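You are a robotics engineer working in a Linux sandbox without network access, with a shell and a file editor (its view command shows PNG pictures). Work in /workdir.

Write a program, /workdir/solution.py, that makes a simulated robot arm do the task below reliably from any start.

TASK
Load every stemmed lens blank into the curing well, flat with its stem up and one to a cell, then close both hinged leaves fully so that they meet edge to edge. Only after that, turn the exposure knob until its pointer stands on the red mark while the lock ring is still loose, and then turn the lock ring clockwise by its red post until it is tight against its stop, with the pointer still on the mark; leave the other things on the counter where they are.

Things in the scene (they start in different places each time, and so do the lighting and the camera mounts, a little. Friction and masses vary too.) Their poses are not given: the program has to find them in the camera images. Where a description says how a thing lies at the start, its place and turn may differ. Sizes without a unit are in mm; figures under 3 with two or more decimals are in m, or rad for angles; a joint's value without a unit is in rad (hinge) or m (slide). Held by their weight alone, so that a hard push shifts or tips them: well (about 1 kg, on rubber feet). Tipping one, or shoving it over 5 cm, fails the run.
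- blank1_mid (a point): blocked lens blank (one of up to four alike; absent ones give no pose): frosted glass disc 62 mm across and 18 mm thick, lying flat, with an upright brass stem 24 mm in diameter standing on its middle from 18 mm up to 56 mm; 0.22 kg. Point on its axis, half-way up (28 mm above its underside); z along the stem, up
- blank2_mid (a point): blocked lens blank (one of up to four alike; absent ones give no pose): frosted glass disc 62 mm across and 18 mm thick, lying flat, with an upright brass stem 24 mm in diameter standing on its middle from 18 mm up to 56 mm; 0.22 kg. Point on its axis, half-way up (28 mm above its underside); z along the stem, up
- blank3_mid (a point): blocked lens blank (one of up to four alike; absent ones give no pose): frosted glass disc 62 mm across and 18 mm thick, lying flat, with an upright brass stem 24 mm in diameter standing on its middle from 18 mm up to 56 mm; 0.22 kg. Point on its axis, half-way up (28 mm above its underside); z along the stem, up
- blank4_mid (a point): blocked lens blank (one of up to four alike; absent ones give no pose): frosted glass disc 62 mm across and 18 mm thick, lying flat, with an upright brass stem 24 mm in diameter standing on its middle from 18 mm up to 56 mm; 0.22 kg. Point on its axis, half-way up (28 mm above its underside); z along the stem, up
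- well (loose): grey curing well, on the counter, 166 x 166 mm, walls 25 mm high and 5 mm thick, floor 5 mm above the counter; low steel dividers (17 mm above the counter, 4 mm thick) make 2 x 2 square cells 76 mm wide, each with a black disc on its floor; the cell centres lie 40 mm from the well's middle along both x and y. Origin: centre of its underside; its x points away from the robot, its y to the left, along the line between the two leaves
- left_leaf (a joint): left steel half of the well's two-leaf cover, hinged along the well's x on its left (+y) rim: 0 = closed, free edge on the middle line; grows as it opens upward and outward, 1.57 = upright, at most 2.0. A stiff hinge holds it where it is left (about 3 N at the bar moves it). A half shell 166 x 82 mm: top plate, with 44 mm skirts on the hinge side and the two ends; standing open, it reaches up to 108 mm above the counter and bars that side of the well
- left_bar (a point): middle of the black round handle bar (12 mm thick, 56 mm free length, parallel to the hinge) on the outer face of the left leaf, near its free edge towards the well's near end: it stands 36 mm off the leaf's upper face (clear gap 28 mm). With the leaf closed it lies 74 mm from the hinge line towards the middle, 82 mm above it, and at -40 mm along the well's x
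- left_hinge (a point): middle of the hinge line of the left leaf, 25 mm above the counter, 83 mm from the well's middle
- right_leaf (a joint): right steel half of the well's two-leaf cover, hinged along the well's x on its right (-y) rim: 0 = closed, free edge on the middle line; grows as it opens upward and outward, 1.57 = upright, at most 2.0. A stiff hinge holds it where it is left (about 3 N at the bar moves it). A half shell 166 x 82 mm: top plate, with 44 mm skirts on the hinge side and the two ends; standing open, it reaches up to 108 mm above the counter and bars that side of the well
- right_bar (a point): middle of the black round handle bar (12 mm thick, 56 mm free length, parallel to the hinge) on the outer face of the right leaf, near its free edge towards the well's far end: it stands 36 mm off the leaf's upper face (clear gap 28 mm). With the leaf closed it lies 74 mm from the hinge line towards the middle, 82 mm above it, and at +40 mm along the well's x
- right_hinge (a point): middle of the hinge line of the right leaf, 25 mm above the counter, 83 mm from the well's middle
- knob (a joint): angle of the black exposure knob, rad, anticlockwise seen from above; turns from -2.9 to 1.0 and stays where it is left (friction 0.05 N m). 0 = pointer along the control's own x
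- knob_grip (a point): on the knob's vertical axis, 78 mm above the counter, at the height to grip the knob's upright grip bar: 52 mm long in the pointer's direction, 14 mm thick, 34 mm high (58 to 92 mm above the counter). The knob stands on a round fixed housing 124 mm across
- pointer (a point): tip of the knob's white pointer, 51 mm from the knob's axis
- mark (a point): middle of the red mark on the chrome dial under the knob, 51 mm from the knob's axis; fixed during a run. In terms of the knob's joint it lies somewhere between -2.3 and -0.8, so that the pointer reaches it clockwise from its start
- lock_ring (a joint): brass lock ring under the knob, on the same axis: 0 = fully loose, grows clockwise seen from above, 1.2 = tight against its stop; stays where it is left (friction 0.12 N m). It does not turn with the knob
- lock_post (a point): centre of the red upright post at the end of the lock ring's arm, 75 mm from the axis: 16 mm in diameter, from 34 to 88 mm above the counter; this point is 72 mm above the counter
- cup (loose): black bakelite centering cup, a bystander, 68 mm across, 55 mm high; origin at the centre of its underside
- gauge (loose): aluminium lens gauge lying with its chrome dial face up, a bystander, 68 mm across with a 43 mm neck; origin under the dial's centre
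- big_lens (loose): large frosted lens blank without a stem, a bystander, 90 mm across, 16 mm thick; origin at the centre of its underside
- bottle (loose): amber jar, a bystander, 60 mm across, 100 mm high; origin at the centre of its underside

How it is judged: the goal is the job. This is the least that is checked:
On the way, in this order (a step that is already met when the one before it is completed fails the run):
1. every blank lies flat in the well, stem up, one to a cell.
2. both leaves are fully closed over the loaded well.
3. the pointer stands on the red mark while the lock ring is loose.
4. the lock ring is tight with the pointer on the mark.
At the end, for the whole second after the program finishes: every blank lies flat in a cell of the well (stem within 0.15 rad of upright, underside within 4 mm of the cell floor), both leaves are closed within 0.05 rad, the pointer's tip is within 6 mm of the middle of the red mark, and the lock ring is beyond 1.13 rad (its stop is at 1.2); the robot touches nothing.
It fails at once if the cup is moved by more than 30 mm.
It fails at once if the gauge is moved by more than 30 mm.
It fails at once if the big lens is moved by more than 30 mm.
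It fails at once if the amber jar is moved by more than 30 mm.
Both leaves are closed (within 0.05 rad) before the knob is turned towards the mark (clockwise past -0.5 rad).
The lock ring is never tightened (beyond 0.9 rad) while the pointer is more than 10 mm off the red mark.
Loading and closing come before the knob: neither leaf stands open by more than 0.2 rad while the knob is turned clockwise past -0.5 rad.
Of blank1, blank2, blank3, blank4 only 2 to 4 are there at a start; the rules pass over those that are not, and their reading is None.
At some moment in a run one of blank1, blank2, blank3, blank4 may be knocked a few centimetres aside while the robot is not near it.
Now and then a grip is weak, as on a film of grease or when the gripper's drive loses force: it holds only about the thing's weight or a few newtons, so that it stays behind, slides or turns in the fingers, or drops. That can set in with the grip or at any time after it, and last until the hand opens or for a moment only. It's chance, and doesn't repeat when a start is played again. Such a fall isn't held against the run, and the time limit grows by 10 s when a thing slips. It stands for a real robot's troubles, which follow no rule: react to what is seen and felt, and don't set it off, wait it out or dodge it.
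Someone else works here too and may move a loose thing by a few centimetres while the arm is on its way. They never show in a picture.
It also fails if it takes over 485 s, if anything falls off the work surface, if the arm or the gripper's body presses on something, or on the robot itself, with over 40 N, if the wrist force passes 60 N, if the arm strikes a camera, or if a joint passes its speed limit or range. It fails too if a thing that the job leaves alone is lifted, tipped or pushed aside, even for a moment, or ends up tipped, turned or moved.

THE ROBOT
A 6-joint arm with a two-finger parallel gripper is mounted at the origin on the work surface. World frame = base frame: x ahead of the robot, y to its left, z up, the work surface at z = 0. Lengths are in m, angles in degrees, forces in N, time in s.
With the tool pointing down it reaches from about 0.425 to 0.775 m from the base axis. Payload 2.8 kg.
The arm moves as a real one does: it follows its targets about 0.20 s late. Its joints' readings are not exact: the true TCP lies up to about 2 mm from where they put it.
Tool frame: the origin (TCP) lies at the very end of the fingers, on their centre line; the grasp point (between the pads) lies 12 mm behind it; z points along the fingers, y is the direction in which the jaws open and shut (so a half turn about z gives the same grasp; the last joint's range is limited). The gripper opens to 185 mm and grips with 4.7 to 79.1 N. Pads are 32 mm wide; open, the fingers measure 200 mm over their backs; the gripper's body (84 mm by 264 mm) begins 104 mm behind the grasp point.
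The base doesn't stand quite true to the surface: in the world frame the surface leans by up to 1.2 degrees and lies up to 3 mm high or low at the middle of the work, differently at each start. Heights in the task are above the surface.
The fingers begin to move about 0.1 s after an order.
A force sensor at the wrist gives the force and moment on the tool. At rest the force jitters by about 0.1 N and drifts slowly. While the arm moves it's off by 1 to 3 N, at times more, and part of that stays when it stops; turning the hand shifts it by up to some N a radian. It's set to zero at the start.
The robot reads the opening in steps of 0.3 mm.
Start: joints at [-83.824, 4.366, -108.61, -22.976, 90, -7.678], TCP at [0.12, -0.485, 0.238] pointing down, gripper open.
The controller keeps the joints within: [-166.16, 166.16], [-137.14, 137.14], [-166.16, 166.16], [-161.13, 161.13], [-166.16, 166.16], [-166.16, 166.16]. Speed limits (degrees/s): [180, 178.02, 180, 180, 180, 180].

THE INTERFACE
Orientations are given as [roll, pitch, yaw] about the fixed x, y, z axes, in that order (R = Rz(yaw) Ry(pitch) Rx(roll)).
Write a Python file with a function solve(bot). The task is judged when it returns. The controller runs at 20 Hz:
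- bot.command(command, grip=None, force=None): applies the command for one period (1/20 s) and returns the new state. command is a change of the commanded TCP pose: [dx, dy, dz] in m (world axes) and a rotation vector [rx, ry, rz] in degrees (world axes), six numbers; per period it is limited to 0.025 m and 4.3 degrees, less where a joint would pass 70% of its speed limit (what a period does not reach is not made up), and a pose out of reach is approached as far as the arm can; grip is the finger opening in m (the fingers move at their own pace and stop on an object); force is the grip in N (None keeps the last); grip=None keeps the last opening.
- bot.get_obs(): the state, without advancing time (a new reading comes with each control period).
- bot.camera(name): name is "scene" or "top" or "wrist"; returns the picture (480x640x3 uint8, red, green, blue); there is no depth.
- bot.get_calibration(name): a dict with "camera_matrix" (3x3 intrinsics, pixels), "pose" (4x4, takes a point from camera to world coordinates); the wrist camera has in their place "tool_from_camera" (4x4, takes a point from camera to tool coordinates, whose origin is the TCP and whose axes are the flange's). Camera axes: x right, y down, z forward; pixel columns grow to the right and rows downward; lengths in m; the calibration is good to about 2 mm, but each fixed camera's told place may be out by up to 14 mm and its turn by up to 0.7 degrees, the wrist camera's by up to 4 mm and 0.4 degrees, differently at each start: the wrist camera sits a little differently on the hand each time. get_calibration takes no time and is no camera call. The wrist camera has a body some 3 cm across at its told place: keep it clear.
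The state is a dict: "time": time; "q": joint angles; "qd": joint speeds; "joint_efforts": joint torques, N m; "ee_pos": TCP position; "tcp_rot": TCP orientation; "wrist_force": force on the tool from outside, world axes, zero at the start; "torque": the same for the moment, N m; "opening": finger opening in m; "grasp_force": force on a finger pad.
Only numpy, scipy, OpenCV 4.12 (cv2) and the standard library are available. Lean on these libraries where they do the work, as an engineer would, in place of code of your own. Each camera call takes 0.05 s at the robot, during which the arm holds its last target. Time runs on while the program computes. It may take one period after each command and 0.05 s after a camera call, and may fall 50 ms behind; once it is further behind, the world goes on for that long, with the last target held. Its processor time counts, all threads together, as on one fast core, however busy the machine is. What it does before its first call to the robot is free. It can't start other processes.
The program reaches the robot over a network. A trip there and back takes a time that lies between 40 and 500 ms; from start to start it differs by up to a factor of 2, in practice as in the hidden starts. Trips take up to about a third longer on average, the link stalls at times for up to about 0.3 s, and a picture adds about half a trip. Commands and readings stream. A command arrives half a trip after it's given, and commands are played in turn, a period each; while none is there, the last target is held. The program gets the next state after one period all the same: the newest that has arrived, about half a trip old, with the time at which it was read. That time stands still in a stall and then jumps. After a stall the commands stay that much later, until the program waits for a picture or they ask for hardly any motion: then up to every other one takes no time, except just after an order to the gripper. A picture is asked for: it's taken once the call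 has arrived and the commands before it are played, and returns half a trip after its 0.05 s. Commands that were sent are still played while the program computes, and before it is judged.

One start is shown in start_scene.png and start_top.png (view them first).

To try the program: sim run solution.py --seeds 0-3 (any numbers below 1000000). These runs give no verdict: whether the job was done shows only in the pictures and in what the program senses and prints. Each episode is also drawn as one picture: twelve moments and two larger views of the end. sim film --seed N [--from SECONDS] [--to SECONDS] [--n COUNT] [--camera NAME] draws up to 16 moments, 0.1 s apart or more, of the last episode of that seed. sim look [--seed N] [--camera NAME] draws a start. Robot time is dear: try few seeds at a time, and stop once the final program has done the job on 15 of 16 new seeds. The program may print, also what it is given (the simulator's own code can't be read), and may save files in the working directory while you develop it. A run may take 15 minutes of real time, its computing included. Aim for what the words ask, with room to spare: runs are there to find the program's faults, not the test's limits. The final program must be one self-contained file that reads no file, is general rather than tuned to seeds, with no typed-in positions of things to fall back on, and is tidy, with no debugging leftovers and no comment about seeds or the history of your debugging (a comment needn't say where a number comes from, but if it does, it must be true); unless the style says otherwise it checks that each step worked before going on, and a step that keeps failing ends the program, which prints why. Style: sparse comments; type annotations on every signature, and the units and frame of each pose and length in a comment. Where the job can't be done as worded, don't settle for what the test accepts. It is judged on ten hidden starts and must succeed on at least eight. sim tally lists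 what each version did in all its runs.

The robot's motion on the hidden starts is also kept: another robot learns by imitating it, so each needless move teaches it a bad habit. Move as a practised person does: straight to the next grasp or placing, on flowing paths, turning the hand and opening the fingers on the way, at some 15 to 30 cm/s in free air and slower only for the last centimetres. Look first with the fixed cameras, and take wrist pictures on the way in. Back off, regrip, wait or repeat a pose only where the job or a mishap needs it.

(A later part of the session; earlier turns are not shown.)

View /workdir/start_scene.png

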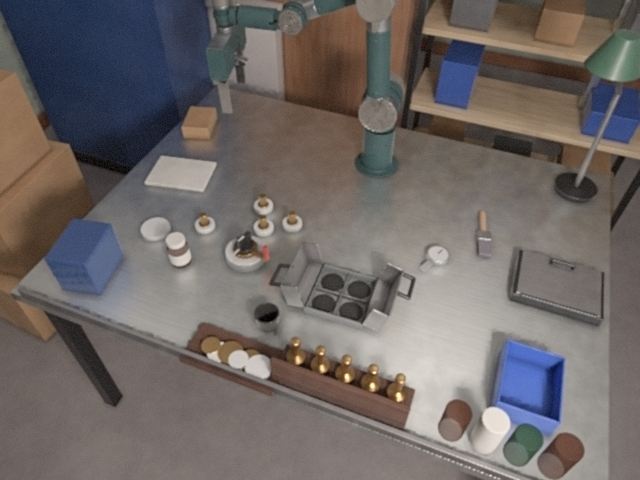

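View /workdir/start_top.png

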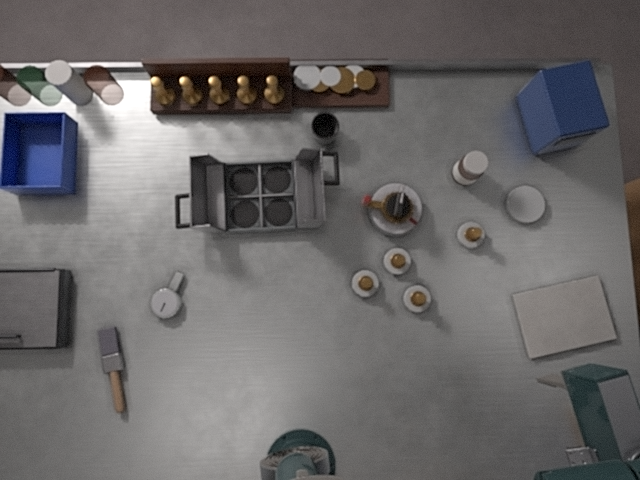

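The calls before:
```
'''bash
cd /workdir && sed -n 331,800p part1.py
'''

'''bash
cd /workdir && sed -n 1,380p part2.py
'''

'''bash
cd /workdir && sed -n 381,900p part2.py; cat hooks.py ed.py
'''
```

```text
        gain = self.covariance @ basis / (basis @ self.covariance @ basis + sigma ** 2)
        self.plane = self.plane + gain * (point[2] - self.height(point))
        self.covariance = self.covariance - np.outer(gain, basis @ self.covariance)


def blank_edges(view: View, pose: Array) -> Array:
    """The edges, in its own frame, that a blank with this world pose shows."""
    eye = apply(np.linalg.inv(pose), view.eye)
    stem, flange = cylinder_points(pose, STEM_R, FLANGE_H, STEM_H), cylinder_points(pose, FLANGE_R, DISC_H, FLANGE_H)
    rims = np.vstack([circle((0, 0, DISC_H), DISC_R - 0.0005, GREY, 1, 40),
                      circle((0, 0, FLANGE_H - 0.001), FLANGE_R, BRASS, 1)])
    tip = circle((0, 0, STEM_H), STEM_R, BRASS, 1, 24)
    tip = np.vstack([tip[tip[:, :2] @ eye[:2] < 0], rod(0.03 * UP, STEM_H * UP, STEM_R, eye, BRASS, 1, 5)])
    return np.vstack([rims[~view.behind(stem, apply(pose, rims[:, :3]))],
                      tip[~view.behind(flange, apply(pose, tip[:, :3]))]])


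def toppled_edges(view: View, pose: Array) -> Array:
    """The outline, in its own frame, of a blank that lies on its side with this world pose."""
    eye = apply(np.linalg.inv(pose), view.eye)

    def rim(height: float, radius: float, faces_eye: bool, channel: int, polarity: int) -> Array:
        edges = circle(height * UP, radius, channel, polarity * int(np.sign(eye[2] - height)))
        return edges[(edges[:, :2] @ eye[:2] < 0) == faces_eye]

    stem = np.vstack([rod(0.032 * UP, STEM_H * UP, STEM_R, eye, BRASS, 1, 5),
                      rim(STEM_H, STEM_R, eye[2] > STEM_H, BRASS, 1)[::2]])
    return np.vstack([stem[~view.behind(cylinder_points(pose, DISC_R, 0, DISC_H), apply(pose, stem[:, :3]))],
                      rim(0, DISC_R, eye[2] < 0, GREY, 0), rim(DISC_H, DISC_R, eye[2] > DISC_H, GREY, 0),
                      rod(0 * UP, DISC_H * UP, DISC_R, eye, GREY, 0, 5)])


def blank_pose(values: Numbers) -> Array:
    """World pose from the underside's x, y, z (m) and a tilt about world x and y."""
    return frame(values[:3], rot(*values[3:]))


def tilt_of(blank: Array) -> float:
    return float(np.arccos(np.clip(blank[2, 2], -1, 1)))


def fit_blank(view: View, spot: Array, height: float, doubt: float, tilt: float = 0.0, towards: float = 0.0,
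              tilt_doubt: float = 0.005) -> Fit:
    """Fit the blank whose brass was seen at a world spot (m); values as for blank_pose.

    Its lowest point is at world z = height give or take doubt (m), its stem tilted towards a world heading.
    """
    lean = tilt * heading(towards + np.pi / 2)[:2]
    axis = rot(*lean)[:, 2]
    along, outline = (0.035, blank_edges) if tilt < TOPPLED else (0.047, toppled_edges)
    middle = view.at_height(view.project(spot), height + disc_height(tilt) + (along - DISC_H / 2) * axis[2])
    guess = np.array([*(middle - along * axis), *lean])
    shifts = grid(0.01, 0.01, 0.002)
    guess[:3] += shifts[view.match(placed(blank_pose(guess), outline(view, blank_pose(guess))), shifts).argmax()]
    edges = outline(view, blank_pose(guess))

    def model(values: Array) -> Array:
        return placed(blank_pose(values), edges)

    return view.fit(model, guess, (0.01, 0.01, doubt, tilt_doubt, tilt_doubt), (8, 5, 3, 2) if tilt else (6, 3, 2))


def disc_height(tilt: float) -> float:
    """Height (m) of the middle of a tilted blank's disc above the blank's lowest point."""
    sine, cosine = np.sin(tilt), np.cos(tilt)
    return max(DISC_R * sine + DISC_H / 2 * abs(cosine), STEM_R * sine - (STEM_H - DISC_H / 2) * cosine)


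def held_blank(view: View, tool: Array, depth: float) -> Array:
    """World pose of the held blank, gripped with its underside depth (m) beyond the TCP; it may have slid or turned."""
    def pose(slide: float, turn: float) -> Array:
        return tool @ frame((slide - PAD) * UP, rot(y=turn)) @ frame((depth + PAD) * UP, rot(x=np.pi))

    def model(values: Numbers) -> Array:
        return placed(pose(*values), edges)

    def score(values: Numbers) -> float:
        return view.match(model(values))[0] - 3 * values[0] - 0.3 * abs(values[1])

    edges = blank_edges(view, pose(0, 0))
    edges = np.vstack([edges[edges[:, 6] == BRASS], circle((0, 0, 0.002), DISC_R, GREY, 0, 40)[np.r_[-9:10]]])
    start = max(product(np.arange(0, 0.025, 0.003), np.arange(-0.45, 0.46, 0.05)), key=score)
    slide, turn = view.fit(model, start, (0.002, 0.02), (3, 2)).values
    return pose(slide if slide > 0.003 else 0.0, turn if abs(turn) > 0.1 else 0.0)


class Well:
    """The well; values are its world x, y, z (m), yaw, left and right leaf angle, and lean about world x and y."""

    BODY = np.vstack(
        [strip((x, 0, DIVIDER_H), (x + 0.07, 0, DIVIDER_H), (0, 0.002, 0), GREY, 1, 7) for x in (-0.074, 0.004)]
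        + [strip((0, y, DIVIDER_H), (0, y + 0.07, DIVIDER_H), (-0.002, 0, 0), GREY, 1, 7) for y in (-0.074, 0.004)]
        + [line((x, -0.075, WALL_H), (x, 0.075, WALL_H), GREY, 0, 12) for x in (-WELL_HALF, WELL_HALF)])
    DISCS = [circle((*cell, FLOOR_H), CELL_DISC_R, GREY, -1) for cell in CELLS]
    SHELL = np.array([(x, y, z) for x in (-WELL_HALF, WELL_HALF) for y in (0, LEAF_W) for z in (0, LEAF_H)])
    LABEL = np.vstack([strip((-0.05, 0.035, LEAF_H), (0.05, 0.035, LEAF_H), (0, 0.0255, 0), BRASS, 1, 14),
                       strip((0, 0.011, LEAF_H), (0, 0.059, LEAF_H), (-0.051, 0, 0), BRASS, 1, 6)])
    ANGLE = {LEFT: 4, RIGHT: 5}

    def __init__(self, values: Numbers) -> None:
        self.values = np.array(values, float)
        self.yaw = float(self.values[3])
        self.pose = frame(self.values[:3], rot(*self.values[6:]) @ rot(z=self.yaw))

    def angle(self, side: int) -> float:
        return float(self.values[self.ANGLE[side]])

    def with_angle(self, side: int, angle: float) -> "Well":
        values = self.values.copy()
        values[self.ANGLE[side]] = angle
        return Well(values)

    def leaf_pose(self, side: int) -> Array:
        turn = rot(z=np.pi if side == LEFT else 0.0) @ rot(x=self.angle(side))
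        return self.pose @ frame((0, side * WELL_HALF, WALL_H), turn)

    def bar(self, side: int) -> Array:
        """World middle (m) of a leaf's bar."""
        return apply(self.leaf_pose(side), (BAR_X, BAR_Y, BAR_Z))

    def cell(self, index: int) -> Array:
        """World centre (m) of a cell's floor."""
        return apply(self.pose, (*CELLS[index], FLOOR_H))

    def covers(self, point: Array) -> bool:
        return bool(np.abs(apply(np.linalg.inv(self.pose), point)[:2]).max() < WELL_HALF + 0.02)

    def cell_of(self, blank: Array) -> int | None:
        """The cell in which a blank with this world pose lies flat, if any."""
        for index in range(len(CELLS)):
            if gap(blank[:3, 3], self.cell(index)) < 0.011 and blank[2, 2] > np.cos(0.12):
                return index
        return None

    def body_edges(self, view: View, filled: set[int]) -> Array:
        """The edges of the body, in the well's frame, that leaves and loaded blanks do not hide."""
        edges = np.vstack([self.BODY, *(disc for index, disc in enumerate(self.DISCS) if index not in filled)])
        screens = [apply(self.leaf_pose(side), self.SHELL) for side in (LEFT, RIGHT)]
        for index in filled:
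            screens += [cylinder_points(frame(self.cell(index)), DISC_R, 0.012, DISC_H),
                        cylinder_points(frame(self.cell(index)), STEM_R, DISC_H, STEM_H)]
        points = apply(self.pose, edges[:, :3])
        return edges[~np.any([view.behind(screen, points) for screen in screens], axis=0)]

    def leaf_edges(self, view: View, side: int) -> Array:
        """The edges, in its own frame, that a leaf and its handle show."""
        pose = self.leaf_pose(side)
        eye = apply(np.linalg.inv(pose), view.eye)
        handle = np.vstack(
            [rod(np.array((0.012, BAR_Y, BAR_Z)), np.array((0.068, BAR_Y, BAR_Z)), BAR_R, eye, GREY, -1, 14)]
            + [rod(np.array((x, BAR_Y, 0.054)), np.array((x, BAR_Y, 0.076)), 0.0055, eye, GREY, -1, 4)
               for x in (0.0065, 0.0735)])
        if eye[2] < LEAF_H:
            handle = handle[~view.behind(apply(pose, self.SHELL), apply(pose, handle[:, :3]))]
        shell = [line(self.SHELL[3], self.SHELL[7], GREY, 0, 14)]
        if eye[2] > LEAF_H:
            shell += [line(self.SHELL[a], self.SHELL[b], GREY, 0, 8) for a, b in ((1, 3), (5, 7), (1, 5))]
        if eye[2] > LEAF_H + 0.1:
            shell += [self.LABEL]
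        if eye[1] > LEAF_W:
            shell += [line(self.SHELL[a], self.SHELL[b], GREY, 0, 6) for a, b in ((2, 3), (6, 7))]
            shell += [line(self.SHELL[3] - PLATE * UP, self.SHELL[7] - PLATE * UP, GREY, 0, 14)]
        if eye[2] < 0:
            shell += [line(self.SHELL[a], self.SHELL[b], GREY, 0, 6) for a, b in ((0, 2), (4, 6))]
        return np.vstack([handle, *shell])

    def model(self, view: View, filled: set[int]) -> Callable[[Array], Array]:
        """World edges as a function of values close to this well's."""
        body = self.body_edges(view, filled)
        leaves = {side: self.leaf_edges(view, side) for side in (LEFT, RIGHT)}

        def edges(values: Array) -> Array:
            well = Well(values)
            return np.vstack([placed(well.pose, body), *(placed(well.leaf_pose(s), e) for s, e in leaves.items())])

        return edges

    def moved(self, shift: Numbers, turn: float) -> "Well":
        return Well(self.values + (*shift, turn, 0, 0, 0, 0))

    def searched(self, view: View, model: Callable[[Array], Array], shifts: Array, turns: Numbers) -> "Well":
        """This well at whichever world shift (m) and turn fits the picture best."""
        scores = np.array([view.match(model(self.moved((0, 0, 0), turn).values)[::2], shifts) for turn in turns])
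        turn, shift = np.unravel_index(scores.argmax(), scores.shape)
        return self.moved(shifts[shift], turns[turn])

    def with_seen_leaf(self, view: View, side: int, angles: Numbers) -> "Well":
        def score(angle: float) -> float:
            well = self.with_angle(side, angle)
            edges = placed(well.leaf_pose(side), well.leaf_edges(view, side))
            return view.match(edges)[0] * len(edges)

        return self.with_angle(side, best(angles, score))

    def resting_on(self, counter: Counter) -> "Well":
        return Well((*self.values[:2], counter.height(self.values), *self.values[3:6], *counter.lean()))

    def fitted(self, view: View, filled: set[int], slack: float, doubt: float) -> tuple["Well", float]:
        """The well refined within about slack (m) across and doubt (m) in height, and the fit's support."""
        lean = min(3 * doubt, LEAN)
        fit = view.fit(self.model(view, filled), self.values, (slack, slack, doubt, 5 * slack, 0.05, 0.05, lean, lean))
        return Well(fit.values), fit.support


def workspace(step: float) -> Array:
    """World points (m) at z = 0 that cover the arm's reach in front of it."""
    points = grid(0.25, 0.5, step) + (0.53, 0, 0)
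    radius = np.hypot(points[:, 0], points[:, 1])
    return points[(radius > REACH[0] - 0.03) & (radius < REACH[1] + 0.03)]


def find_well(view: View) -> Well:
    """Find the open, empty well in a picture of the whole counter."""
    middle = np.array([*Counter.MIDDLE, 0.0])

    def cells(values: Array) -> Array:
        return placed(Well(values).pose, np.vstack([Well.BODY[:-24:2], *(d[::2] for d in Well.DISCS)]))

    well = Well((*middle, 0, 1.75, 1.75, 0, 0))
    well = well.searched(view, cells, workspace(0.005) - middle, np.arange(-0.6, 0.61, 0.1))
    well = Well(view.fit(cells, well.values, (0.01, 0.01, 0.002, 0.1, 1, 1, 1e-4, 1e-4), (2, 2)).values)
    for side in (LEFT, RIGHT):
        well = well.with_seen_leaf(view, side, np.arange(1.4, 2.01, 0.03))
    if view.match(cells(well.values))[0] < 0.15:
        raise Failure("the top camera does not show the well")
    return well


class Control(NamedTuple):
    """The knob's axis on the counter (world, m), the world headings of its parts, its lean about world x and y."""

    x: float
    y: float
    z: float
    pointer: float
    mark: float
    post: float
    lean_x: float = 0.0
    lean_y: float = 0.0

    def pose(self, angle: float) -> Array:
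        """World pose of the control frame turned to a heading."""
        return frame(self[:3], rot(self.lean_x, self.lean_y) @ rot(z=angle))


CONTROL_RIMS = np.vstack([circle(DIAL_H * UP, DIAL_R, GREY, 1, 64), circle(HUB_H * UP, HUB_R, BRASS, -1)])
CONTROL_OUTLINE = np.vstack([CONTROL_RIMS[::2], circle(0.044 * UP, 0.037, BRASS, 1)])
POINTER_EDGES = np.vstack([strip((0.003, 0, STRIPE_H), (0.022, 0, STRIPE_H), (0, 0.0025, 0), GREY, 1, 12),
                           strip((0.029, 0, POINTER_H), (0.035, 0, POINTER_H), (0, 0.0025, 0), BRASS, -1, 4),
                           strip((0.039, 0, POINTER_H), (0.050, 0, POINTER_H), (0, 0.0025, 0), GREY, 1, 6)])
MARK_EDGES = strip((0.045, 0, DIAL_H), (0.059, 0, DIAL_H), (0, 0.0045, 0), RED, 1, 10)
POST_EDGES = circle((POST_ARM, 0, POST_H), POST_R, RED, 1, 24)


def brightest(view: View, channel: int, centre: Array, radii: Numbers, angles: Array) -> float:
    """The world heading, among angles, at which a channel is highest at radii (m) from a world point (m)."""
    spokes = np.column_stack([np.cos(angles), np.sin(angles), 0 * angles])
    values = np.mean([view.value(channel, centre + radius * spokes) for radius in radii], axis=0)
    return float(angles[gaussian_filter1d(values, 3).argmax()])


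def seen_pointer(view: View, axis: Array) -> float:
    def score(angle: float) -> float:
        return view.match(placed(frame(axis, rot(z=angle)), POINTER_EDGES))[0]

    rough = brightest(view, GREY, axis + STRIPE_H * UP, np.linspace(0.010, 0.022, 5), np.arange(-3.4, 3.4, 0.02))
    return best(rough + np.arange(-0.3, 0.31, 0.02), score)


def seen_post(view: View, axis: Array, low: float, high: float) -> float:
    return brightest(view, RED, axis + (POST_H - 0.005) * UP, (0.071, 0.075, 0.079), np.arange(low, high, 0.02))


def find_axis(view: View, near: Array, shifts: Array, counter: Counter) -> Array:
    """World point (m) where the knob's axis meets the counter, at one of the shifts (m) from near."""
    def rims(values: Array) -> Array:
        return placed(frame(values), CONTROL_RIMS)

    near = np.array([near[0], near[1], counter.height(near)])
    axis = near + shifts[view.match(placed(frame(near), CONTROL_OUTLINE), shifts).argmax()]
    return view.fit(rims, axis, (0.005, 0.005, counter.doubt(axis)), (3, 2)).values


def fit_control(view: View, guess: Control, sigma: Numbers) -> Control:
    """Refine a guess; sigma covers its position (m) and its three headings."""
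    def model(values: Array) -> Array:
        parts = zip((0, *values[3:6]), (CONTROL_RIMS, POINTER_EDGES, MARK_EDGES, POST_EDGES))
        return np.vstack([placed(Control(*values).pose(angle), edges) for angle, edges in parts])

    fit = view.fit(model, guess, (*sigma, LEAN, LEAN), (6, 3, 2))
    if fit.support < 0.3:
        raise Failure("the knob's unit is not in view")
    return Control(*fit.values)


def find_control(view: View, counter: Counter) -> Control:
    """Find the knob's unit in a picture of the whole counter."""
    middle = np.array([*counter.MIDDLE, 0.0])
    axis = find_axis(view, middle, workspace(0.004) - middle, counter)
    post = seen_post(view, axis, -0.2, 2 * np.pi + 0.2)
    mark = brightest(view, RED, axis + DIAL_H * UP, (0.049, 0.053, 0.057), post - np.arange(0.7, 5.6, 0.02))
    return fit_control(view, Control(*axis, seen_pointer(view, axis), mark, post),
                       (0.002, 0.002, 0.002, 0.1, 0.1, 0.1))


def find_loose_blanks(view: View, control: Control) -> list[Array]:
    """World positions (m) of the blanks that stand within reach, from a picture of the whole counter."""
    found: list[Array] = []
    for spot in view.brass_spots():
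        if spot[0] > 0 and REACH[0] - 0.08 < gap(spot, (0, 0)) < REACH[1] + 0.02 and gap(spot, control) > POST_ARM:
            fit = fit_blank(view, spot, 0.0, 0.002)
            if fit.support > 0.5 and all(gap(fit.values, other) > DISC_R for other in found):
                found.append(fit.values[:3])
    return found


def find_clearing(view: View, well: Well, control: Control) -> Array:
    """A world point (m) on bare counter with room for a tilted hand, from a picture of the whole counter."""
    points = np.array([radius * heading(angle) for radius in (0.42, 0.46, 0.5) for angle in np.arange(-1.1, 1.1, 0.03)])
    bare = np.uint8(np.linalg.norm(view.directions[GREY], axis=2) < 0.6)
    room = cv2.distanceTransform(bare, cv2.DIST_L2, 3)[view.indices(view.project(points))] * view.eye[2] / view.matrix[0, 0]
    tall = np.vstack([apply(well.leaf_pose(side), Well.SHELL) for side in (LEFT, RIGHT)]
                     + [well.bar(LEFT), well.bar(RIGHT), cylinder_points(control.pose(0), POST_ARM, 0, POST_H)])
    headroom = np.linalg.norm(points[:, None, :2] - tall[:, :2], axis=2).min(axis=1)
    return points[np.minimum(room - 0.07, headroom - 0.19).argmax()]
```

```text


# ---------------------------------------------------------------- motion
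# A hand pose is the TCP's world x, y, z (m), its yaw, and its pitch about the jaws' axis (rad).

PERIOD = 0.05  # s
FREE_SPEED, NEAR_SPEED, ACCELERATION = 0.28, 0.08, 0.9  # m/s, m/s, m/s2
POSE_SCALE = np.array([1.0, 1.0, 1.0, 0.21, 0.3])  # m of path that a unit of each component counts for
FORCE_LIMIT = 30.0  # N of change within one move
WRIST_RANGE = 2.75  # rad of yaw either side of the arm's heading
WRIST_OFFSET = 0.066  # m by which the wrist lies beside the arm's plane


class Stop(NamedTuple):
    """A hand pose on a path, the speed (m/s) up to it, and the length (m) over which its corner is cut."""

    pose: Array
    speed: float = FREE_SPEED
    blend: float = 0.03


def hand_pose(point: Numbers, yaw: float, pitch: float = 0.0) -> Array:
    return np.array([*point[:3], yaw, pitch])


def hand_turn(pose: Array) -> Rotation:
    return Rotation.from_euler("xyz", (np.pi, pose[4], pose[3]))


def at_z(pose: Array, height: float) -> Array:
    """The same hand pose at another world z (m)."""
    return np.array([*pose[:2], height, *pose[3:]])


def yaw_range(point: Numbers) -> tuple[float, float]:
    """The hand's yaws that the last joint allows at a world point (m)."""
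    arm = np.arctan2(point[1], point[0]) - np.arcsin(WRIST_OFFSET / gap(point, (0, 0)))
    return arm - WRIST_RANGE, arm + WRIST_RANGE


def rounded_path(start: Array, stops: Sequence[Stop]) -> tuple[Array, Array]:
    """Points 1 mm apart (scaled hand poses) through the stops, and the speed limit (m/s) at each."""
    corners = np.array([start, *(stop.pose for stop in stops)]) * POSE_SCALE
    legs = np.linalg.norm(np.diff(corners, axis=0), axis=1) + 1e-9
    share = np.linspace(0, 1, 13)[:, None]
    points, speeds = [corners[0]], [stops[0].speed]
    for index, stop in enumerate(stops[:-1]):
        before, corner, after = corners[index:index + 3]
        cut_in = min(stop.blend / legs[index], 0.5 if index else 0.9)
        cut_out = min(stop.blend / legs[index + 1], 0.5)
        points += list(corner + (1 - share) ** 2 * cut_in * (before - corner) + share ** 2 * cut_out * (after - corner))
        speeds += [stop.speed] * 7 + [stops[index + 1].speed] * 6
    points, speeds = np.array([*points, corners[-1]]), np.array([*speeds, stops[-1].speed])
    along = np.concatenate([[0], np.cumsum(np.linalg.norm(np.diff(points, axis=0), axis=1) + 1e-9)])
    even = np.linspace(0, along[-1], int(along[-1] / 0.001) + 4)
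    points = np.column_stack([np.interp(even, along, column) for column in points.T])
    radius = np.hypot(points[:, 0], points[:, 1])
    points[:, :2] *= np.maximum(1, min(REACH[0], radius[0], radius[-1]) / radius)[:, None]
    return points, speeds[np.searchsorted(along, even).clip(max=len(speeds) - 1)]


def timed_path(start: Array, stops: Sequence[Stop]) -> Array:
    """One hand pose per control period along the stops, from rest to rest."""
    points, speeds = rounded_path(start, stops)
    steps = np.linalg.norm(np.diff(points, axis=0), axis=1) + 1e-9
    along = np.concatenate([[0], np.cumsum(steps)])
    bend = np.linalg.norm(np.gradient(np.gradient(points, along, axis=0), along, axis=0), axis=1)
    squares = np.minimum(speeds ** 2, 1.6 * ACCELERATION / (gaussian_filter1d(bend, 5) + 1e-6))
    squares[[0, -1]] = 0
    ramp = 2 * ACCELERATION * along
    squares = np.minimum(np.minimum.accumulate(squares - ramp) + ramp,
                         np.minimum.accumulate((squares + ramp)[::-1])[::-1] - ramp)
    speeds = np.sqrt(squares.clip(min=1e-12))
    times = np.concatenate([[0], np.cumsum(2 * steps / (speeds[1:] + speeds[:-1]))])
    ticks = np.arange(-PERIOD, times[-1] + 3 * PERIOD, PERIOD)
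    poses = np.column_stack([np.interp(ticks, times, column) for column in points.T])
    return gaussian_filter1d(poses, 1.0, axis=0, mode="nearest", radius=2) / POSE_SCALE


class Arm:
    def __init__(self, bot: Any) -> None:
        self.bot = bot
        self.state: State = bot.get_obs()
        self.target = hand_pose(self.state["ee_pos"], np.radians(self.state["tcp_rot"][2]))
        self.order: dict[str, float] = {}
        wrist = bot.get_calibration("wrist")
        self.matrix = np.array(wrist["camera_matrix"])
        self.camera = calibrate_wrist(bot.camera("wrist"), self.matrix, np.array(wrist["tool_from_camera"]),
                                      self.state["opening"])

    def tool(self) -> Array:
        """World pose of the tool frame, as last read."""
        return frame(self.state["ee_pos"], Rotation.from_euler("xyz", self.state["tcp_rot"], degrees=True).as_matrix())

    def force(self) -> Array:
        return np.array(self.state["wrist_force"])

    def send(self, pose: Array) -> None:
        turn = (hand_turn(pose) * hand_turn(self.target).inv()).as_rotvec(degrees=True)
        self.state = self.bot.command([*(pose[:3] - self.target[:3]), *turn], **self.order)
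        self.target, self.order = pose, {}

    def hold(self, seconds: float) -> None:
        for _ in range(round(seconds / PERIOD)):
            self.send(self.target)

    def grip(self, opening: float, force: float, wait: float = 0.0) -> None:
        """Order an opening (m) and grip force (N) with the next command."""
        self.order = {"grip": opening, "force": force}
        self.hold(wait)

    def move(self, stops: Sequence[Stop], mishap: Callable[[State], bool] | None = None) -> bool:
        """Follow the stops and return True, or give up on a mishap or a hard contact."""
        poses, calm = timed_path(self.target, stops), np.linalg.norm(self.force())
        for index, pose in enumerate(poses):
            sinking = pose[2] < self.target[2] - gap(pose, self.target)
            self.send(pose)
            blocked = np.linalg.norm(self.force()) > calm + FORCE_LIMIT
            if blocked or (mishap and mishap(self.state)):
                if blocked or sinking:
                    reached = np.linalg.norm(poses[:index + 1, :3] - self.state["ee_pos"], axis=1).argmin()
                    ticks = np.arange(index - 1, max(reached - 3, -1), -1.0)
                else:
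                    ticks = index + np.cumsum([0.75, 0.5, 0.3, 0.1])
                for tick in ticks:
                    self.send(np.array([np.interp(tick, np.arange(len(poses)), column) for column in poses.T]))
                return False
        return True

    def look(self, settle: float = 0.3) -> View:
        """A wrist picture after the arm has had a time (s) to settle, with the hand masked."""
        self.hold(settle)
        picture = self.bot.camera("wrist")
        self.state = self.bot.get_obs()
        for _ in range(10):
            if np.abs(self.state["qd"]).max() < 1.5:
                break
            self.hold(PERIOD)
        tool = self.tool()
        view = View(picture, self.matrix, tool @ self.camera)
        half = self.state["opening"] / 2
        for side in (LEFT, RIGHT):
            view.hide(apply(tool, [(x, side * (half + y), z) for x in (-0.016, 0.016)
                                   for y, z in ((0, 0), (0.0075, 0), (0, -0.11), (0.0135, -0.11))]))
        view.hide(apply(tool, [(x, y, -0.106) for x in (-0.03, 0.018) for y in (-0.13, 0.13)]))
        return view

    def align(self) -> None:
        """Take the position read at rest in free air as the commanded one, which removes the arm's sag."""
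        self.target = hand_pose(self.state["ee_pos"], *self.target[3:])

    def top_view(self) -> View:
        top = self.bot.get_calibration("top")
        return View(self.bot.camera("top"), np.array(top["camera_matrix"]), np.array(top["pose"]))


# ---------------------------------------------------------------- the job

TRIES = 4
HOVER_H, CARRY_H = 0.135, 0.165  # m, TCP above the counter with an empty hand and with a blank
STEM_GRASP_H, KNOB_GRASP_H = 0.031, 0.068  # m, TCP above the counter
STEM_OPENING, BAR_OPENING, PUSH_OPENING, KNOB_OPENING = 0.044, 0.028, 0.020, 0.040  # m
DISC_OPENING = 0.074  # m
STAND_UP_PITCH = 0.7  # rad, either side of vertical
STEM_FORCE = 15.0  # N
LIGHT_FORCE = 6.0  # N; the fingers give way at twice this, which limits every force on hinged things
SHUT = 0.03  # rad, of both leaves together
ON_MARK = 0.05  # rad between pointer and mark


def stem_lost(state: State) -> bool:
    return state["opening"] < 2 * STEM_R - 0.006


class Job:
    def __init__(self, bot: Any) -> None:
        self.arm = Arm(bot)
        self.home = self.arm.target
        self.counter = Counter()
        view = self.arm.top_view()
        self.well = find_well(view)
        self.control = find_control(view, self.counter)
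        self.loose = find_loose_blanks(view, self.control)  # world positions (m) of the blanks still to load
        self.clearing = find_clearing(view, self.well, self.control)
        self.count = len(self.loose)
        if not 2 <= self.count <= len(CELLS):
            raise Failure(f"the top camera shows {self.count} blanks")
        self.filled: set[int] = set()
        self.well_measured = False

    def above(self, point: Numbers, height: float, yaw: float) -> Array:
        """Hand pose at a height (m) above the counter at a world point."""
        return hand_pose((point[0], point[1], self.counter.height(np.asarray(point)) + height), yaw)

    def travel(self, goal: Array, height: float = HOVER_H, mishap: Callable[[State], bool] | None = None) -> bool:
        """Rise straight to a height (m) above the counter and cross to a hand pose."""
        start = self.arm.target
        level = self.counter.height(start) + height
        rise = []
        if start[2] < level - 0.02:
            rise = [Stop(at_z(start, start[2] + 0.006), NEAR_SPEED, 0.0), Stop(at_z(start, level))]
        return self.arm.move([*rise, Stop(goal)], mishap)

    def hover(self, goal: Array, height: float = HOVER_H, settle: float = 0.3) -> View:
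        if not self.travel(goal, height):
            raise Failure("the hand ran into something on its way")
        view = self.arm.look(settle)
        self.arm.align()
        return view

    def descend(self, goal: Array, clear: float, slow: float, mishap: Callable[[State], bool] | None = None) -> bool:
        """Line up above a hand pose at world z = clear (m), then go down, slowly for the last stretch (m)."""
        corner = at_z(goal, max(min(clear, self.arm.target[2]), goal[2] + slow + 0.002))
        return self.arm.move([Stop(corner, blend=0.02), Stop(at_z(goal, goal[2] + slow)), Stop(goal, NEAR_SPEED)], mishap)

    def measure_well(self, view: View, leaves: Sequence[int] = ()) -> None:
        """Update the well, which may have been moved, and search the whole swing of the given leaves."""
        guess = self.well.resting_on(self.counter)
        doubt = self.counter.doubt(guess.values) / (4 if leaves else 1)
        model = guess.model(view, self.filled)
        shifts = grid(0.06, 0.06, 0.0025)
        well = guess.searched(view, model, shifts, [0.0] if self.well_measured else [-0.04, 0.0, 0.04])
        if self.well_measured and (gap(well.values, guess.values) > 0.005 or view.match(model(well.values))[0] < 0.15):
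            well = guess.searched(view, model, shifts, np.arange(-0.32, 0.33, 0.04))
        well, _ = well.fitted(view, self.filled, 0.01, doubt)
        guesses = [well]
        for side in leaves:
            guesses.append(guesses[-1].with_seen_leaf(view, side, np.arange(-0.04, 2.03, 0.02)))
        self.well, support = max((g.fitted(view, self.filled, 0.01, doubt) for g in guesses), key=itemgetter(1))
        if support < 0.35:
            raise Failure("the wrist camera does not show the well")
        self.counter.add(self.well.values[:3], 0.002)
        self.well_measured = True

    def blank_at(self, view: View, spot: Array) -> Array | None:
        """World pose of the blank whose stem was seen at a world spot (m), if it is one."""
        inside = self.well.covers(spot)
        height = self.counter.height(spot) + (FLOOR_H if inside else 0.0)
        upright = fit_blank(view, spot, height, self.counter.doubt(spot))
        if upright.support > 0.6:
            return blank_pose(upright.values)
        leans = [*product([0.1, 0.3], np.arange(0, 6.2, 1.05)), *product([1.65, 1.95, 2.25], np.arange(0, 6.2, 0.3))]
        tilted = max((fit_blank(view, spot, height + 0.003, 0.004, *lean, 0.2) for lean in leans),
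                     key=attrgetter("support"))
        if tilted.support > max(0.6, upright.support + 0.12):
            return blank_pose(tilted.values)
        return blank_pose(upright.values) if upright.support > 0.45 else None

    def nearest_blank(self, view: View, place: Array) -> Array | None:
        """World pose of the blank nearest to a world place (m), passing over those known to be elsewhere."""
        others = [*self.loose, *(self.well.cell(index) for index in self.filled)]
        for _, *spot in sorted((gap(spot, place), *spot) for spot in view.brass_spots()):
            known = any(gap(spot, other) < min(0.035, gap(spot, place)) for other in others)
            if not known and gap(spot, place) < 0.15 and gap(spot, self.control) > DIAL_R:
                blank = self.blank_at(view, np.array(spot))
                if blank is not None:
                    return blank
        return None

    def approach_blank(self, place: Array) -> Array | None:
        """Come over a world place (m) and return the world pose of the blank near it."""
        self.arm.grip(STEM_OPENING, STEM_FORCE)
        for back in (0.02, 0.07):  # m; the fingers hide what lies behind the TCP
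            view = self.hover(self.above(place - back * heading(self.well.yaw), HOVER_H, self.well.yaw))
            if self.well.covers(place):
                self.measure_well(view)
            blank = self.nearest_blank(view, place)
            if blank is not None:
                return blank
        return None

    def survey(self) -> None:
        """Clear the top camera's view and find the blanks that are not in the well."""
        self.travel(self.home, CARRY_H)
        self.arm.hold(0.3)
        self.loose = [place for place in find_loose_blanks(self.arm.top_view(), self.control)
                      if all(gap(place, self.well.cell(index)) > 0.035 for index in self.filled)]
        if len(self.loose) + len(self.filled) < self.count:
            raise Failure("a blank is not standing anywhere within reach")

    def fingers_fit(self, grasp: Array, opening: float) -> bool:
        """Whether fingers at this opening (m) clear the leaves, the knob's unit and the stems at a hand pose."""
        sides = [side * (opening / 2 + 0.009) for side in (LEFT, RIGHT)]
        points = grasp[:3] + hand_turn(grasp).apply(list(product(np.linspace(-0.016, 0.016, 9), sides,
                                                                np.linspace(0, -0.08, 9))))
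        for side in (LEFT, RIGHT):
            x, y, z = apply(np.linalg.inv(self.well.leaf_pose(side)), points).T
            within = (np.abs(x) < WELL_HALF + 0.002) & (0 < y) & (y < LEAF_W) & (0 < z) & (z < LEAF_H + 0.002)
            hollow = (np.abs(x) < WELL_HALF - 0.005) & (z < LEAF_H - 0.005)
            if np.any(within & ~hollow):
                return False
        posts = [(self.control, DIAL_R), *((self.well.cell(index), FLANGE_R) for index in self.filled)]
        return all(gap(point, centre) > radius for point in points for centre, radius in posts)

    def stand_up(self, blank: Array) -> None:
        """Take a toppled blank by its disc to the clearing or, if it lies there, turn it onto its underside."""
        print("a blank lies on its side")
        middle, towards = apply(blank, DISC_H / 2 * UP), np.arctan2(blank[1, 2], blank[0, 2])
        sense = 1 if abs(wrap(towards - self.arm.target[3])) < np.pi / 2 else -1
        yaw = wrap(towards if sense > 0 else towards + np.pi)
        across = np.arctan2(self.clearing[1], self.clearing[0]) + np.array([-0.5, 0.5]) * np.pi
        final_yaw = across[np.abs(across - yaw).argmin()]
        pitch = STAND_UP_PITCH * sense if gap(middle, self.clearing) < 0.05 and abs(final_yaw - yaw) < 0.6 else 0.0

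        def on_disc(point: Array, yaw: float, pitch: float) -> Array:
            return hand_pose(point + hand_turn(hand_pose(point, yaw, pitch)).apply(0.006 * UP), yaw, pitch)

        grasp = on_disc(middle, yaw, pitch)
        raised = max(0.0, self.well.values[2] + WALL_H + 0.005 - grasp[2]) if self.well.covers(middle) else 0.0
        grasp[2] += raised
        height = self.counter.height(self.clearing) + disc_height(tilt_of(blank) - 2 * abs(pitch)) + raised + 0.008
        goal = on_disc(np.array([*self.clearing[:2], height]), final_yaw, -pitch)
        if not self.fingers_fit(grasp, DISC_OPENING):
            raise Failure("a toppled blank lies where the fingers cannot reach round it")
        self.arm.grip(DISC_OPENING, STEM_FORCE)
        if self.descend(grasp, self.arm.target[2], 0.04):
            self.arm.hold(0.1)
            self.arm.grip(2 * DISC_R - 0.01, STEM_FORCE, 0.35)
            level = self.counter.height(goal) + (0.08 if pitch else CARRY_H)
            self.arm.move([Stop(at_z(grasp, level)), Stop(at_z(goal, level)), Stop(at_z(goal, goal[2] + 0.02)),
                           Stop(goal, NEAR_SPEED)])
            self.arm.hold(0.2)
            self.arm.grip(DISC_OPENING, STEM_FORCE, 0.4)
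        self.loose.append(self.arm.target[:3])
        self.arm.move([Stop(at_z(self.arm.target, self.counter.height(self.arm.target) + HOVER_H))])

    def next_cell(self) -> int:
        """The farthest of the cells still needed, so that no blank is carried over a loaded one."""
        free = sorted(set(range(len(CELLS))) - self.filled)
        return free[self.count - len(self.filled) - 1]

    def load_blank(self, place: Array) -> None:
        """Take the blank near a world place (m) to the next free cell, or note where it was lost."""
        blank = self.approach_blank(place)
        if blank is None:
            return self.survey()
        if (cell := self.well.cell_of(blank)) is not None:
            return self.filled.add(cell)
        tilt = tilt_of(blank)
        if tilt > TOPPLED:
            return self.stand_up(blank)
        if tilt < 0.03 and not self.well.covers(blank[:3, 3]):
            self.counter.add(blank[:3, 3], 0.003)
        yaw = self.well.yaw
        if tilt > 0.1:
            yaw += wrap(2 * (np.arctan2(blank[1, 2], blank[0, 2]) - yaw)) / 2
        depth = STEM_GRASP_H + 0.02 * np.sin(tilt)
        grasp = hand_pose(apply(blank, (depth + PAD) * UP) - PAD * UP, yaw)
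        if not self.descend(grasp, blank[2, 3] + 0.12, 0.015):
            return self.loose.append(blank[:3, 3])
        self.arm.hold(0.05)
        self.arm.grip(0.0, STEM_FORCE, 0.3)
        lost_at: list[Array] = []

        def dropped(state: State) -> bool:
            if stem_lost(state):
                lost_at.append(np.array(state["ee_pos"]))
            return bool(lost_at)

        cell = self.next_cell()
        lookout = self.above(self.well.cell(cell), CARRY_H, self.well.yaw)
        if not self.travel(lookout, CARRY_H, dropped) and not lost_at:
            raise Failure("the blank ran into something on its way")
        if not lost_at:
            view = self.arm.look(0.4)
            self.arm.align()
        if lost_at or dropped(self.arm.state):
            print("a blank slipped out of the fingers")
            return self.loose.append(lost_at[0])
        self.set_down(view, cell, depth)

    def set_down(self, view: View, cell: int, depth: float) -> None:
        """Put the held blank, gripped with its underside depth (m) beyond the TCP, into a cell."""
        tool = self.arm.tool()
        held = held_blank(view, tool, depth)
        view.hide(cylinder_points(held, DISC_R, 0, DISC_H))
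        self.measure_well(view)
        yaw = self.arm.target[3]
        reach = rot(z=self.well.yaw - yaw) @ (tool[:3, 3] - held[:3, 3])
        goal = hand_pose(self.well.cell(cell) + reach + (0.001 + DISC_R * np.sin(tilt_of(held))) * UP, self.well.yaw)
```

```text
        if not self.descend(goal, goal[2] + 0.095, 0.02, stem_lost):
            print("a blank was not set down as planned")
            return self.loose.append(self.well.cell(cell))
        self.arm.hold(0.15)
        self.arm.grip(STEM_OPENING, STEM_FORCE, 0.2)
        self.filled.add(cell)

    def look_at_leaf(self, side: int) -> View:
        swung = 0.15 < self.well.angle(side) < 1.45
        height = CARRY_H if swung else HOVER_H
        lookout = self.above(apply(self.well.pose, (-0.03 - 0.03 * side, side * 0.11, 0)), height, self.well.yaw)
        view = self.hover(lookout, height, 0.5)
        self.measure_well(view, (side, -side) if self.well.angle(-side) < 1.0 else (side,))
        return view

    def check_cells(self, view: View) -> None:
        """Put every blank that does not lie flat in its cell back on the list."""
        spots = view.brass_spots()
        for cell in sorted(self.filled):
            floor = self.well.cell(cell)
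            blanks = [self.blank_at(view, spot) for spot in spots if gap(spot, floor) < 0.025]
            if not any(blank is not None and self.well.cell_of(blank) == cell for blank in blanks):
                print("a blank does not lie flat in its cell")
                self.filled.remove(cell)
                self.loose.append(floor)

    def load(self) -> None:
        """Load every blank; ends with the hand over the right leaf and the well freshly measured."""
        for _ in range(self.count + 3 * TRIES):
            nearest = int(np.argmin([gap(place, self.arm.target) for place in self.loose]))
            self.load_blank(self.loose.pop(nearest))
            if not self.loose:
                self.check_cells(self.look_at_leaf(RIGHT))
            if not self.loose:
                return
        raise Failure("the blanks could not all be loaded")

    def push_pose(self, side: int, angle: float, start: float, lead: float) -> Array:
        """Hand pose astride a leaf's bar at a leaf angle, lead (m) ahead of it towards the well's middle."""
        # The pad slides up the bar while the bar rises and down it while it sinks, so friction helps the swing.
        depth = np.interp(angle, (-0.05, 0.15, 0.85, max(start, 1.4)), (0.021, 0.015, 0.008, 0.024))
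        point = self.well.with_angle(side, angle).bar(side) - side * lead * self.well.pose[:3, 1] - depth * UP
        return hand_pose(point, self.well.yaw)

    def swing_leaf(self, side: int) -> bool:
        """Push a leaf shut by its bar; returns whether the hand went the whole way."""
        start, lead = self.well.angle(side), PUSH_OPENING / 2 - BAR_R
        self.arm.grip(BAR_OPENING, LIGHT_FORCE)
        done = self.descend(self.push_pose(side, start, start, 0.0), self.arm.target[2] - 0.005, 0.02)
        if done:
            self.arm.grip(PUSH_OPENING, LIGHT_FORCE)
            done = self.arm.move([Stop(self.push_pose(side, angle, start, lead), 0.14 if angle > 0.1 else 0.05)
                                  for angle in np.linspace(start, -0.05, int(start / 0.05) + 3)[1:]])
            self.arm.hold(0.2)
        self.arm.grip(KNOB_OPENING if done else BAR_OPENING, LIGHT_FORCE, 0.1)
        self.well = self.well.with_angle(side, 0.0 if done else 0.8)
        return done

    def leaves_meet(self) -> bool:
        view = self.arm.look()
        for side in (LEFT, RIGHT):
            self.well = self.well.with_seen_leaf(view, side, np.arange(-0.1, 0.8, 0.01))
        self.well, support = self.well.fitted(view, self.filled, 0.003, 0.001)
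        return support > 0.4 and self.well.angle(LEFT) + self.well.angle(RIGHT) < SHUT

    def close_leaves(self) -> None:
        """Close the right leaf, over which the hand stands, and then the left."""
        side = RIGHT
        for _ in range(2 + TRIES):
            if self.swing_leaf(side) and self.well.angle(-side) < 0.06:
                if self.leaves_meet():
                    return
                print("the leaves do not meet yet")
            side = LEFT if self.well.angle(LEFT) > self.well.angle(RIGHT) else RIGHT
            self.look_at_leaf(side)
        raise Failure("the leaves could not be closed")

    def look_at_control(self) -> None:
        yaw = self.knob_yaw()
        view = self.hover(self.above(self.control[:3] - 0.025 * heading(yaw), HOVER_H, yaw), settle=0.5)
        axis = find_axis(view, np.array(self.control[:3]), grid(0.04, 0.04, 0.002), self.counter)
        guess = Control(*axis, seen_pointer(view, axis), self.control.mark, self.control.post)
        self.control = fit_control(view, guess, (0.005, 0.005, self.counter.doubt(axis), 0.1, 0.05, 0.05))

    def knob_turn(self) -> float:
        """The turn that brings the pointer to the mark, which is clockwise unless it has just passed it."""
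        return 1.0 - (1.0 + self.control.pointer - self.control.mark) % (2 * np.pi)

    def knob_yaw(self) -> float:
        """The hand's yaw along the grip bar, facing the pointer's way if the wrist can then make the turn."""
        low, high = yaw_range(self.control[:3])
        for yaw in wrap(self.control.pointer) + np.array([0, np.pi, -np.pi]):
            if low < min(yaw, yaw + self.knob_turn()) and max(yaw, yaw + self.knob_turn()) < high:
                return yaw
        raise Failure("the wrist cannot turn the knob as far as the mark")

    def reread_control(self, view: View, post_range: tuple[float, float] | None = None) -> None:
        """Update the pointer and the mark and, given the headings between which it stands, the post."""
        known = self.control
        axis = find_axis(view, np.array(known[:3]), grid(0.004, 0.004, 0.001), self.counter)
        post = seen_post(view, axis, *post_range) if post_range else known.post
        seen = fit_control(view, Control(*axis, seen_pointer(view, axis), known.mark, post),
                           (0.003, 0.003, 0.002, 0.1, 0.03, 0.05))
        self.control = known._replace(pointer=seen.pointer, mark=seen.mark, post=seen.post if post_range else post)

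    def pointer_error(self) -> float:
        return abs(wrap(self.control.pointer - self.control.mark))

    def set_knob(self) -> None:
        for _ in range(TRIES):
            self.look_at_control()
            grasp = hand_pose(apply(self.control.pose(0), KNOB_GRASP_H * UP), self.knob_yaw())
            if not self.descend(grasp, grasp[2] + 0.045, 0.02):
                continue
            self.arm.hold(0.1)
            for _ in range(2):
                self.arm.grip(0.0, LIGHT_FORCE, 0.25)
                turned = self.arm.move([Stop(self.arm.target + (0, 0, 0, self.knob_turn(), 0))])
                self.arm.hold(0.2)
                self.arm.grip(KNOB_OPENING, LIGHT_FORCE)
                self.reread_control(self.arm.look())
                if self.pointer_error() < ON_MARK:
                    return
                print("the pointer is not on the mark yet")
                if not turned or self.pointer_error() > 0.15:
                    break
        raise Failure("the pointer could not be set on the mark")

    def post_grasp(self, angle: float) -> Array:
        """Hand pose on the post at a world heading, with the camera over the knob."""
        point = apply(self.control.pose(angle), (POST_ARM, 0, KNOB_GRASP_H))
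        return hand_pose(point, float(np.clip(angle - np.pi, *yaw_range(point))))

    def sweep_ring(self, start: float, end: float) -> None:
        """Lead the post clockwise between two world headings, or until its stop pushes the fingers apart."""
        gripped = False

        def at_stop(state: State) -> bool:
            nonlocal gripped
            closed = state["opening"] < 2 * POST_R + 0.003
            gripped = gripped or closed
            return gripped and not closed

        self.arm.grip(0.0, LIGHT_FORCE, 0.25)
        angles = np.linspace(start, end, int((start - end) / 0.04) + 2)[1:]
        self.arm.move([Stop(self.post_grasp(angle), 0.25 if angle > end + 0.35 else 0.06) for angle in angles], at_stop)

    def tighten_ring(self) -> None:
        loose = self.control.post % (2 * np.pi)
        for _ in range(TRIES):
            angle = loose + wrap(self.control.post - loose)
            grasp, level = self.post_grasp(angle), self.control.z + POST_H + 0.025
            if not self.arm.move([Stop(at_z(self.arm.target, level), blend=0.02), Stop(at_z(grasp, level), blend=0.02),
                                  Stop(at_z(grasp, grasp[2] + 0.02)), Stop(grasp, NEAR_SPEED)]):
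                raise Failure("the hand ran into something at the post")
            self.arm.hold(0.1)
            self.sweep_ring(angle, min(loose - RING_TRAVEL - 0.05, angle - 0.08))
            self.reread_control(self.arm.look(), (loose - RING_TRAVEL - 0.2, loose + 0.2))
            pressing = self.arm.force()
            self.arm.grip(max(KNOB_OPENING, self.arm.state["opening"] + 0.014), LIGHT_FORCE, 0.15)
            self.travel(self.above(self.arm.target, HOVER_H, self.arm.target[3]))
            self.arm.hold(0.3)
            resistance = (pressing - self.arm.force()) @ heading(self.control.post + np.pi / 2)
            if resistance > LIGHT_FORCE and wrap(loose - self.control.post) > RING_TRAVEL / 2:
                return
            print("the lock ring is not tight yet")
        raise Failure("the lock ring could not be tightened")

    def run(self) -> None:
        self.load()
        self.close_leaves()
        self.set_knob()
        self.tighten_ring()
        if self.pointer_error() > 2 * ON_MARK:
            raise Failure("the pointer left the mark while the ring was tightened")
        print(f"done: {self.count} blanks loaded, leaves closed, pointer on the mark, ring tight")


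def solve(bot: Any) -> None:
    try:
        Job(bot).run()
    except Failure as failure:
        print(f"stopped: {failure}")


import pickle, time as _t, traceback, sys
np.set_printoptions(precision=4,suppress=True,linewidth=200)
REC={'shots':[],'log':[],'fits':[]}
class Spy:
    def __init__(s,bot): s.b=bot; s.cal={n:bot.get_calibration(n) for n in('top','wrist')}; REC['cal']=s.cal
    def get_obs(s): return s.b.get_obs()
    def get_calibration(s,n): return s.b.get_calibration(n)
    def camera(s,n):
        im=s.b.camera(n); REC['shots'].append((n,im,s.b.get_obs(),sys._getframe(2).f_code.co_name)); return im
    def command(s,c,**k):
        k=inject(k)
        o=s.b.command(c,**k); REC['log'].append((np.array(c),k,o,sys._getframe(3).f_code.co_name)); return o
_fit=View.fit
def fit(self,model,guess,sigma,reaches=(6,3,2)):
    f=_fit(self,model,guess,sigma,reaches); e=model(f.values)
    REC['fits'].append((len(REC['shots'])-1,sys._getframe(1).f_code.co_name,f.values,f.support,self.project(e[:,:3]),self.sees(e[:,:3]))); return f
View.fit=fit
def solve(bot):
    try:
        j=Job(Spy(bot)); REC['camera']=j.arm.camera
        ST['job']=j
        if 'MISCHIEF' in globals(): MISCHIEF(j)
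        j.run()
    except Failure as f: print('stopped:',f)
    except BaseException: print(traceback.format_exc()[-500:])
    n='data/r_%d.pkl'%(int(REC['cal']['top']['pose'][0,3]*1e7)%100000); print(n); pickle.dump(REC,open(n,'wb'))

PLAN={};ST={'n':{},'t':None}
def inject(k):
    if 'grip' in k:
        ST['t']=None
        kind={(0.0,STEM_FORCE):'blank',(0.0,LIGHT_FORCE):'light',(PUSH_OPENING,LIGHT_FORCE):'bar'}.get((k['grip'],k['force']))
        if kind:
            n=ST['n'][kind]=ST['n'].get(kind,-1)+1
            if (kind,n) in PLAN: ST.update(t=0,p=PLAN[kind,n],back=k['grip']); print('inject',kind,n)
    elif ST['t'] is not None:
        ST['t']+=1;at,dur,op=ST['p']
        if callable(at):
            j=ST['job']
            if not at(apply(np.linalg.inv(j.well.pose),j.arm.target[:3])): return k
            at=ST['t'];ST['p']=(at,dur,op)
        if ST['t']==at: return {'grip':op}
        if ST['t']==at+dur: return {'grip':ST['back']}
    return k
class F:
    def __init__(s,p): s.p=p; s.s=open(p).read()
    def rep(s,a,b):
        assert a in s.s,a
        s.s=s.s.replace(a,b)
    def between(s,a,b,new):
        i=s.s.index(a);j=s.s.index(b,i);s.s=s.s[:i]+new+s.s[j:]
    def save(s): open(s.p,'w').write(s.s)
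```

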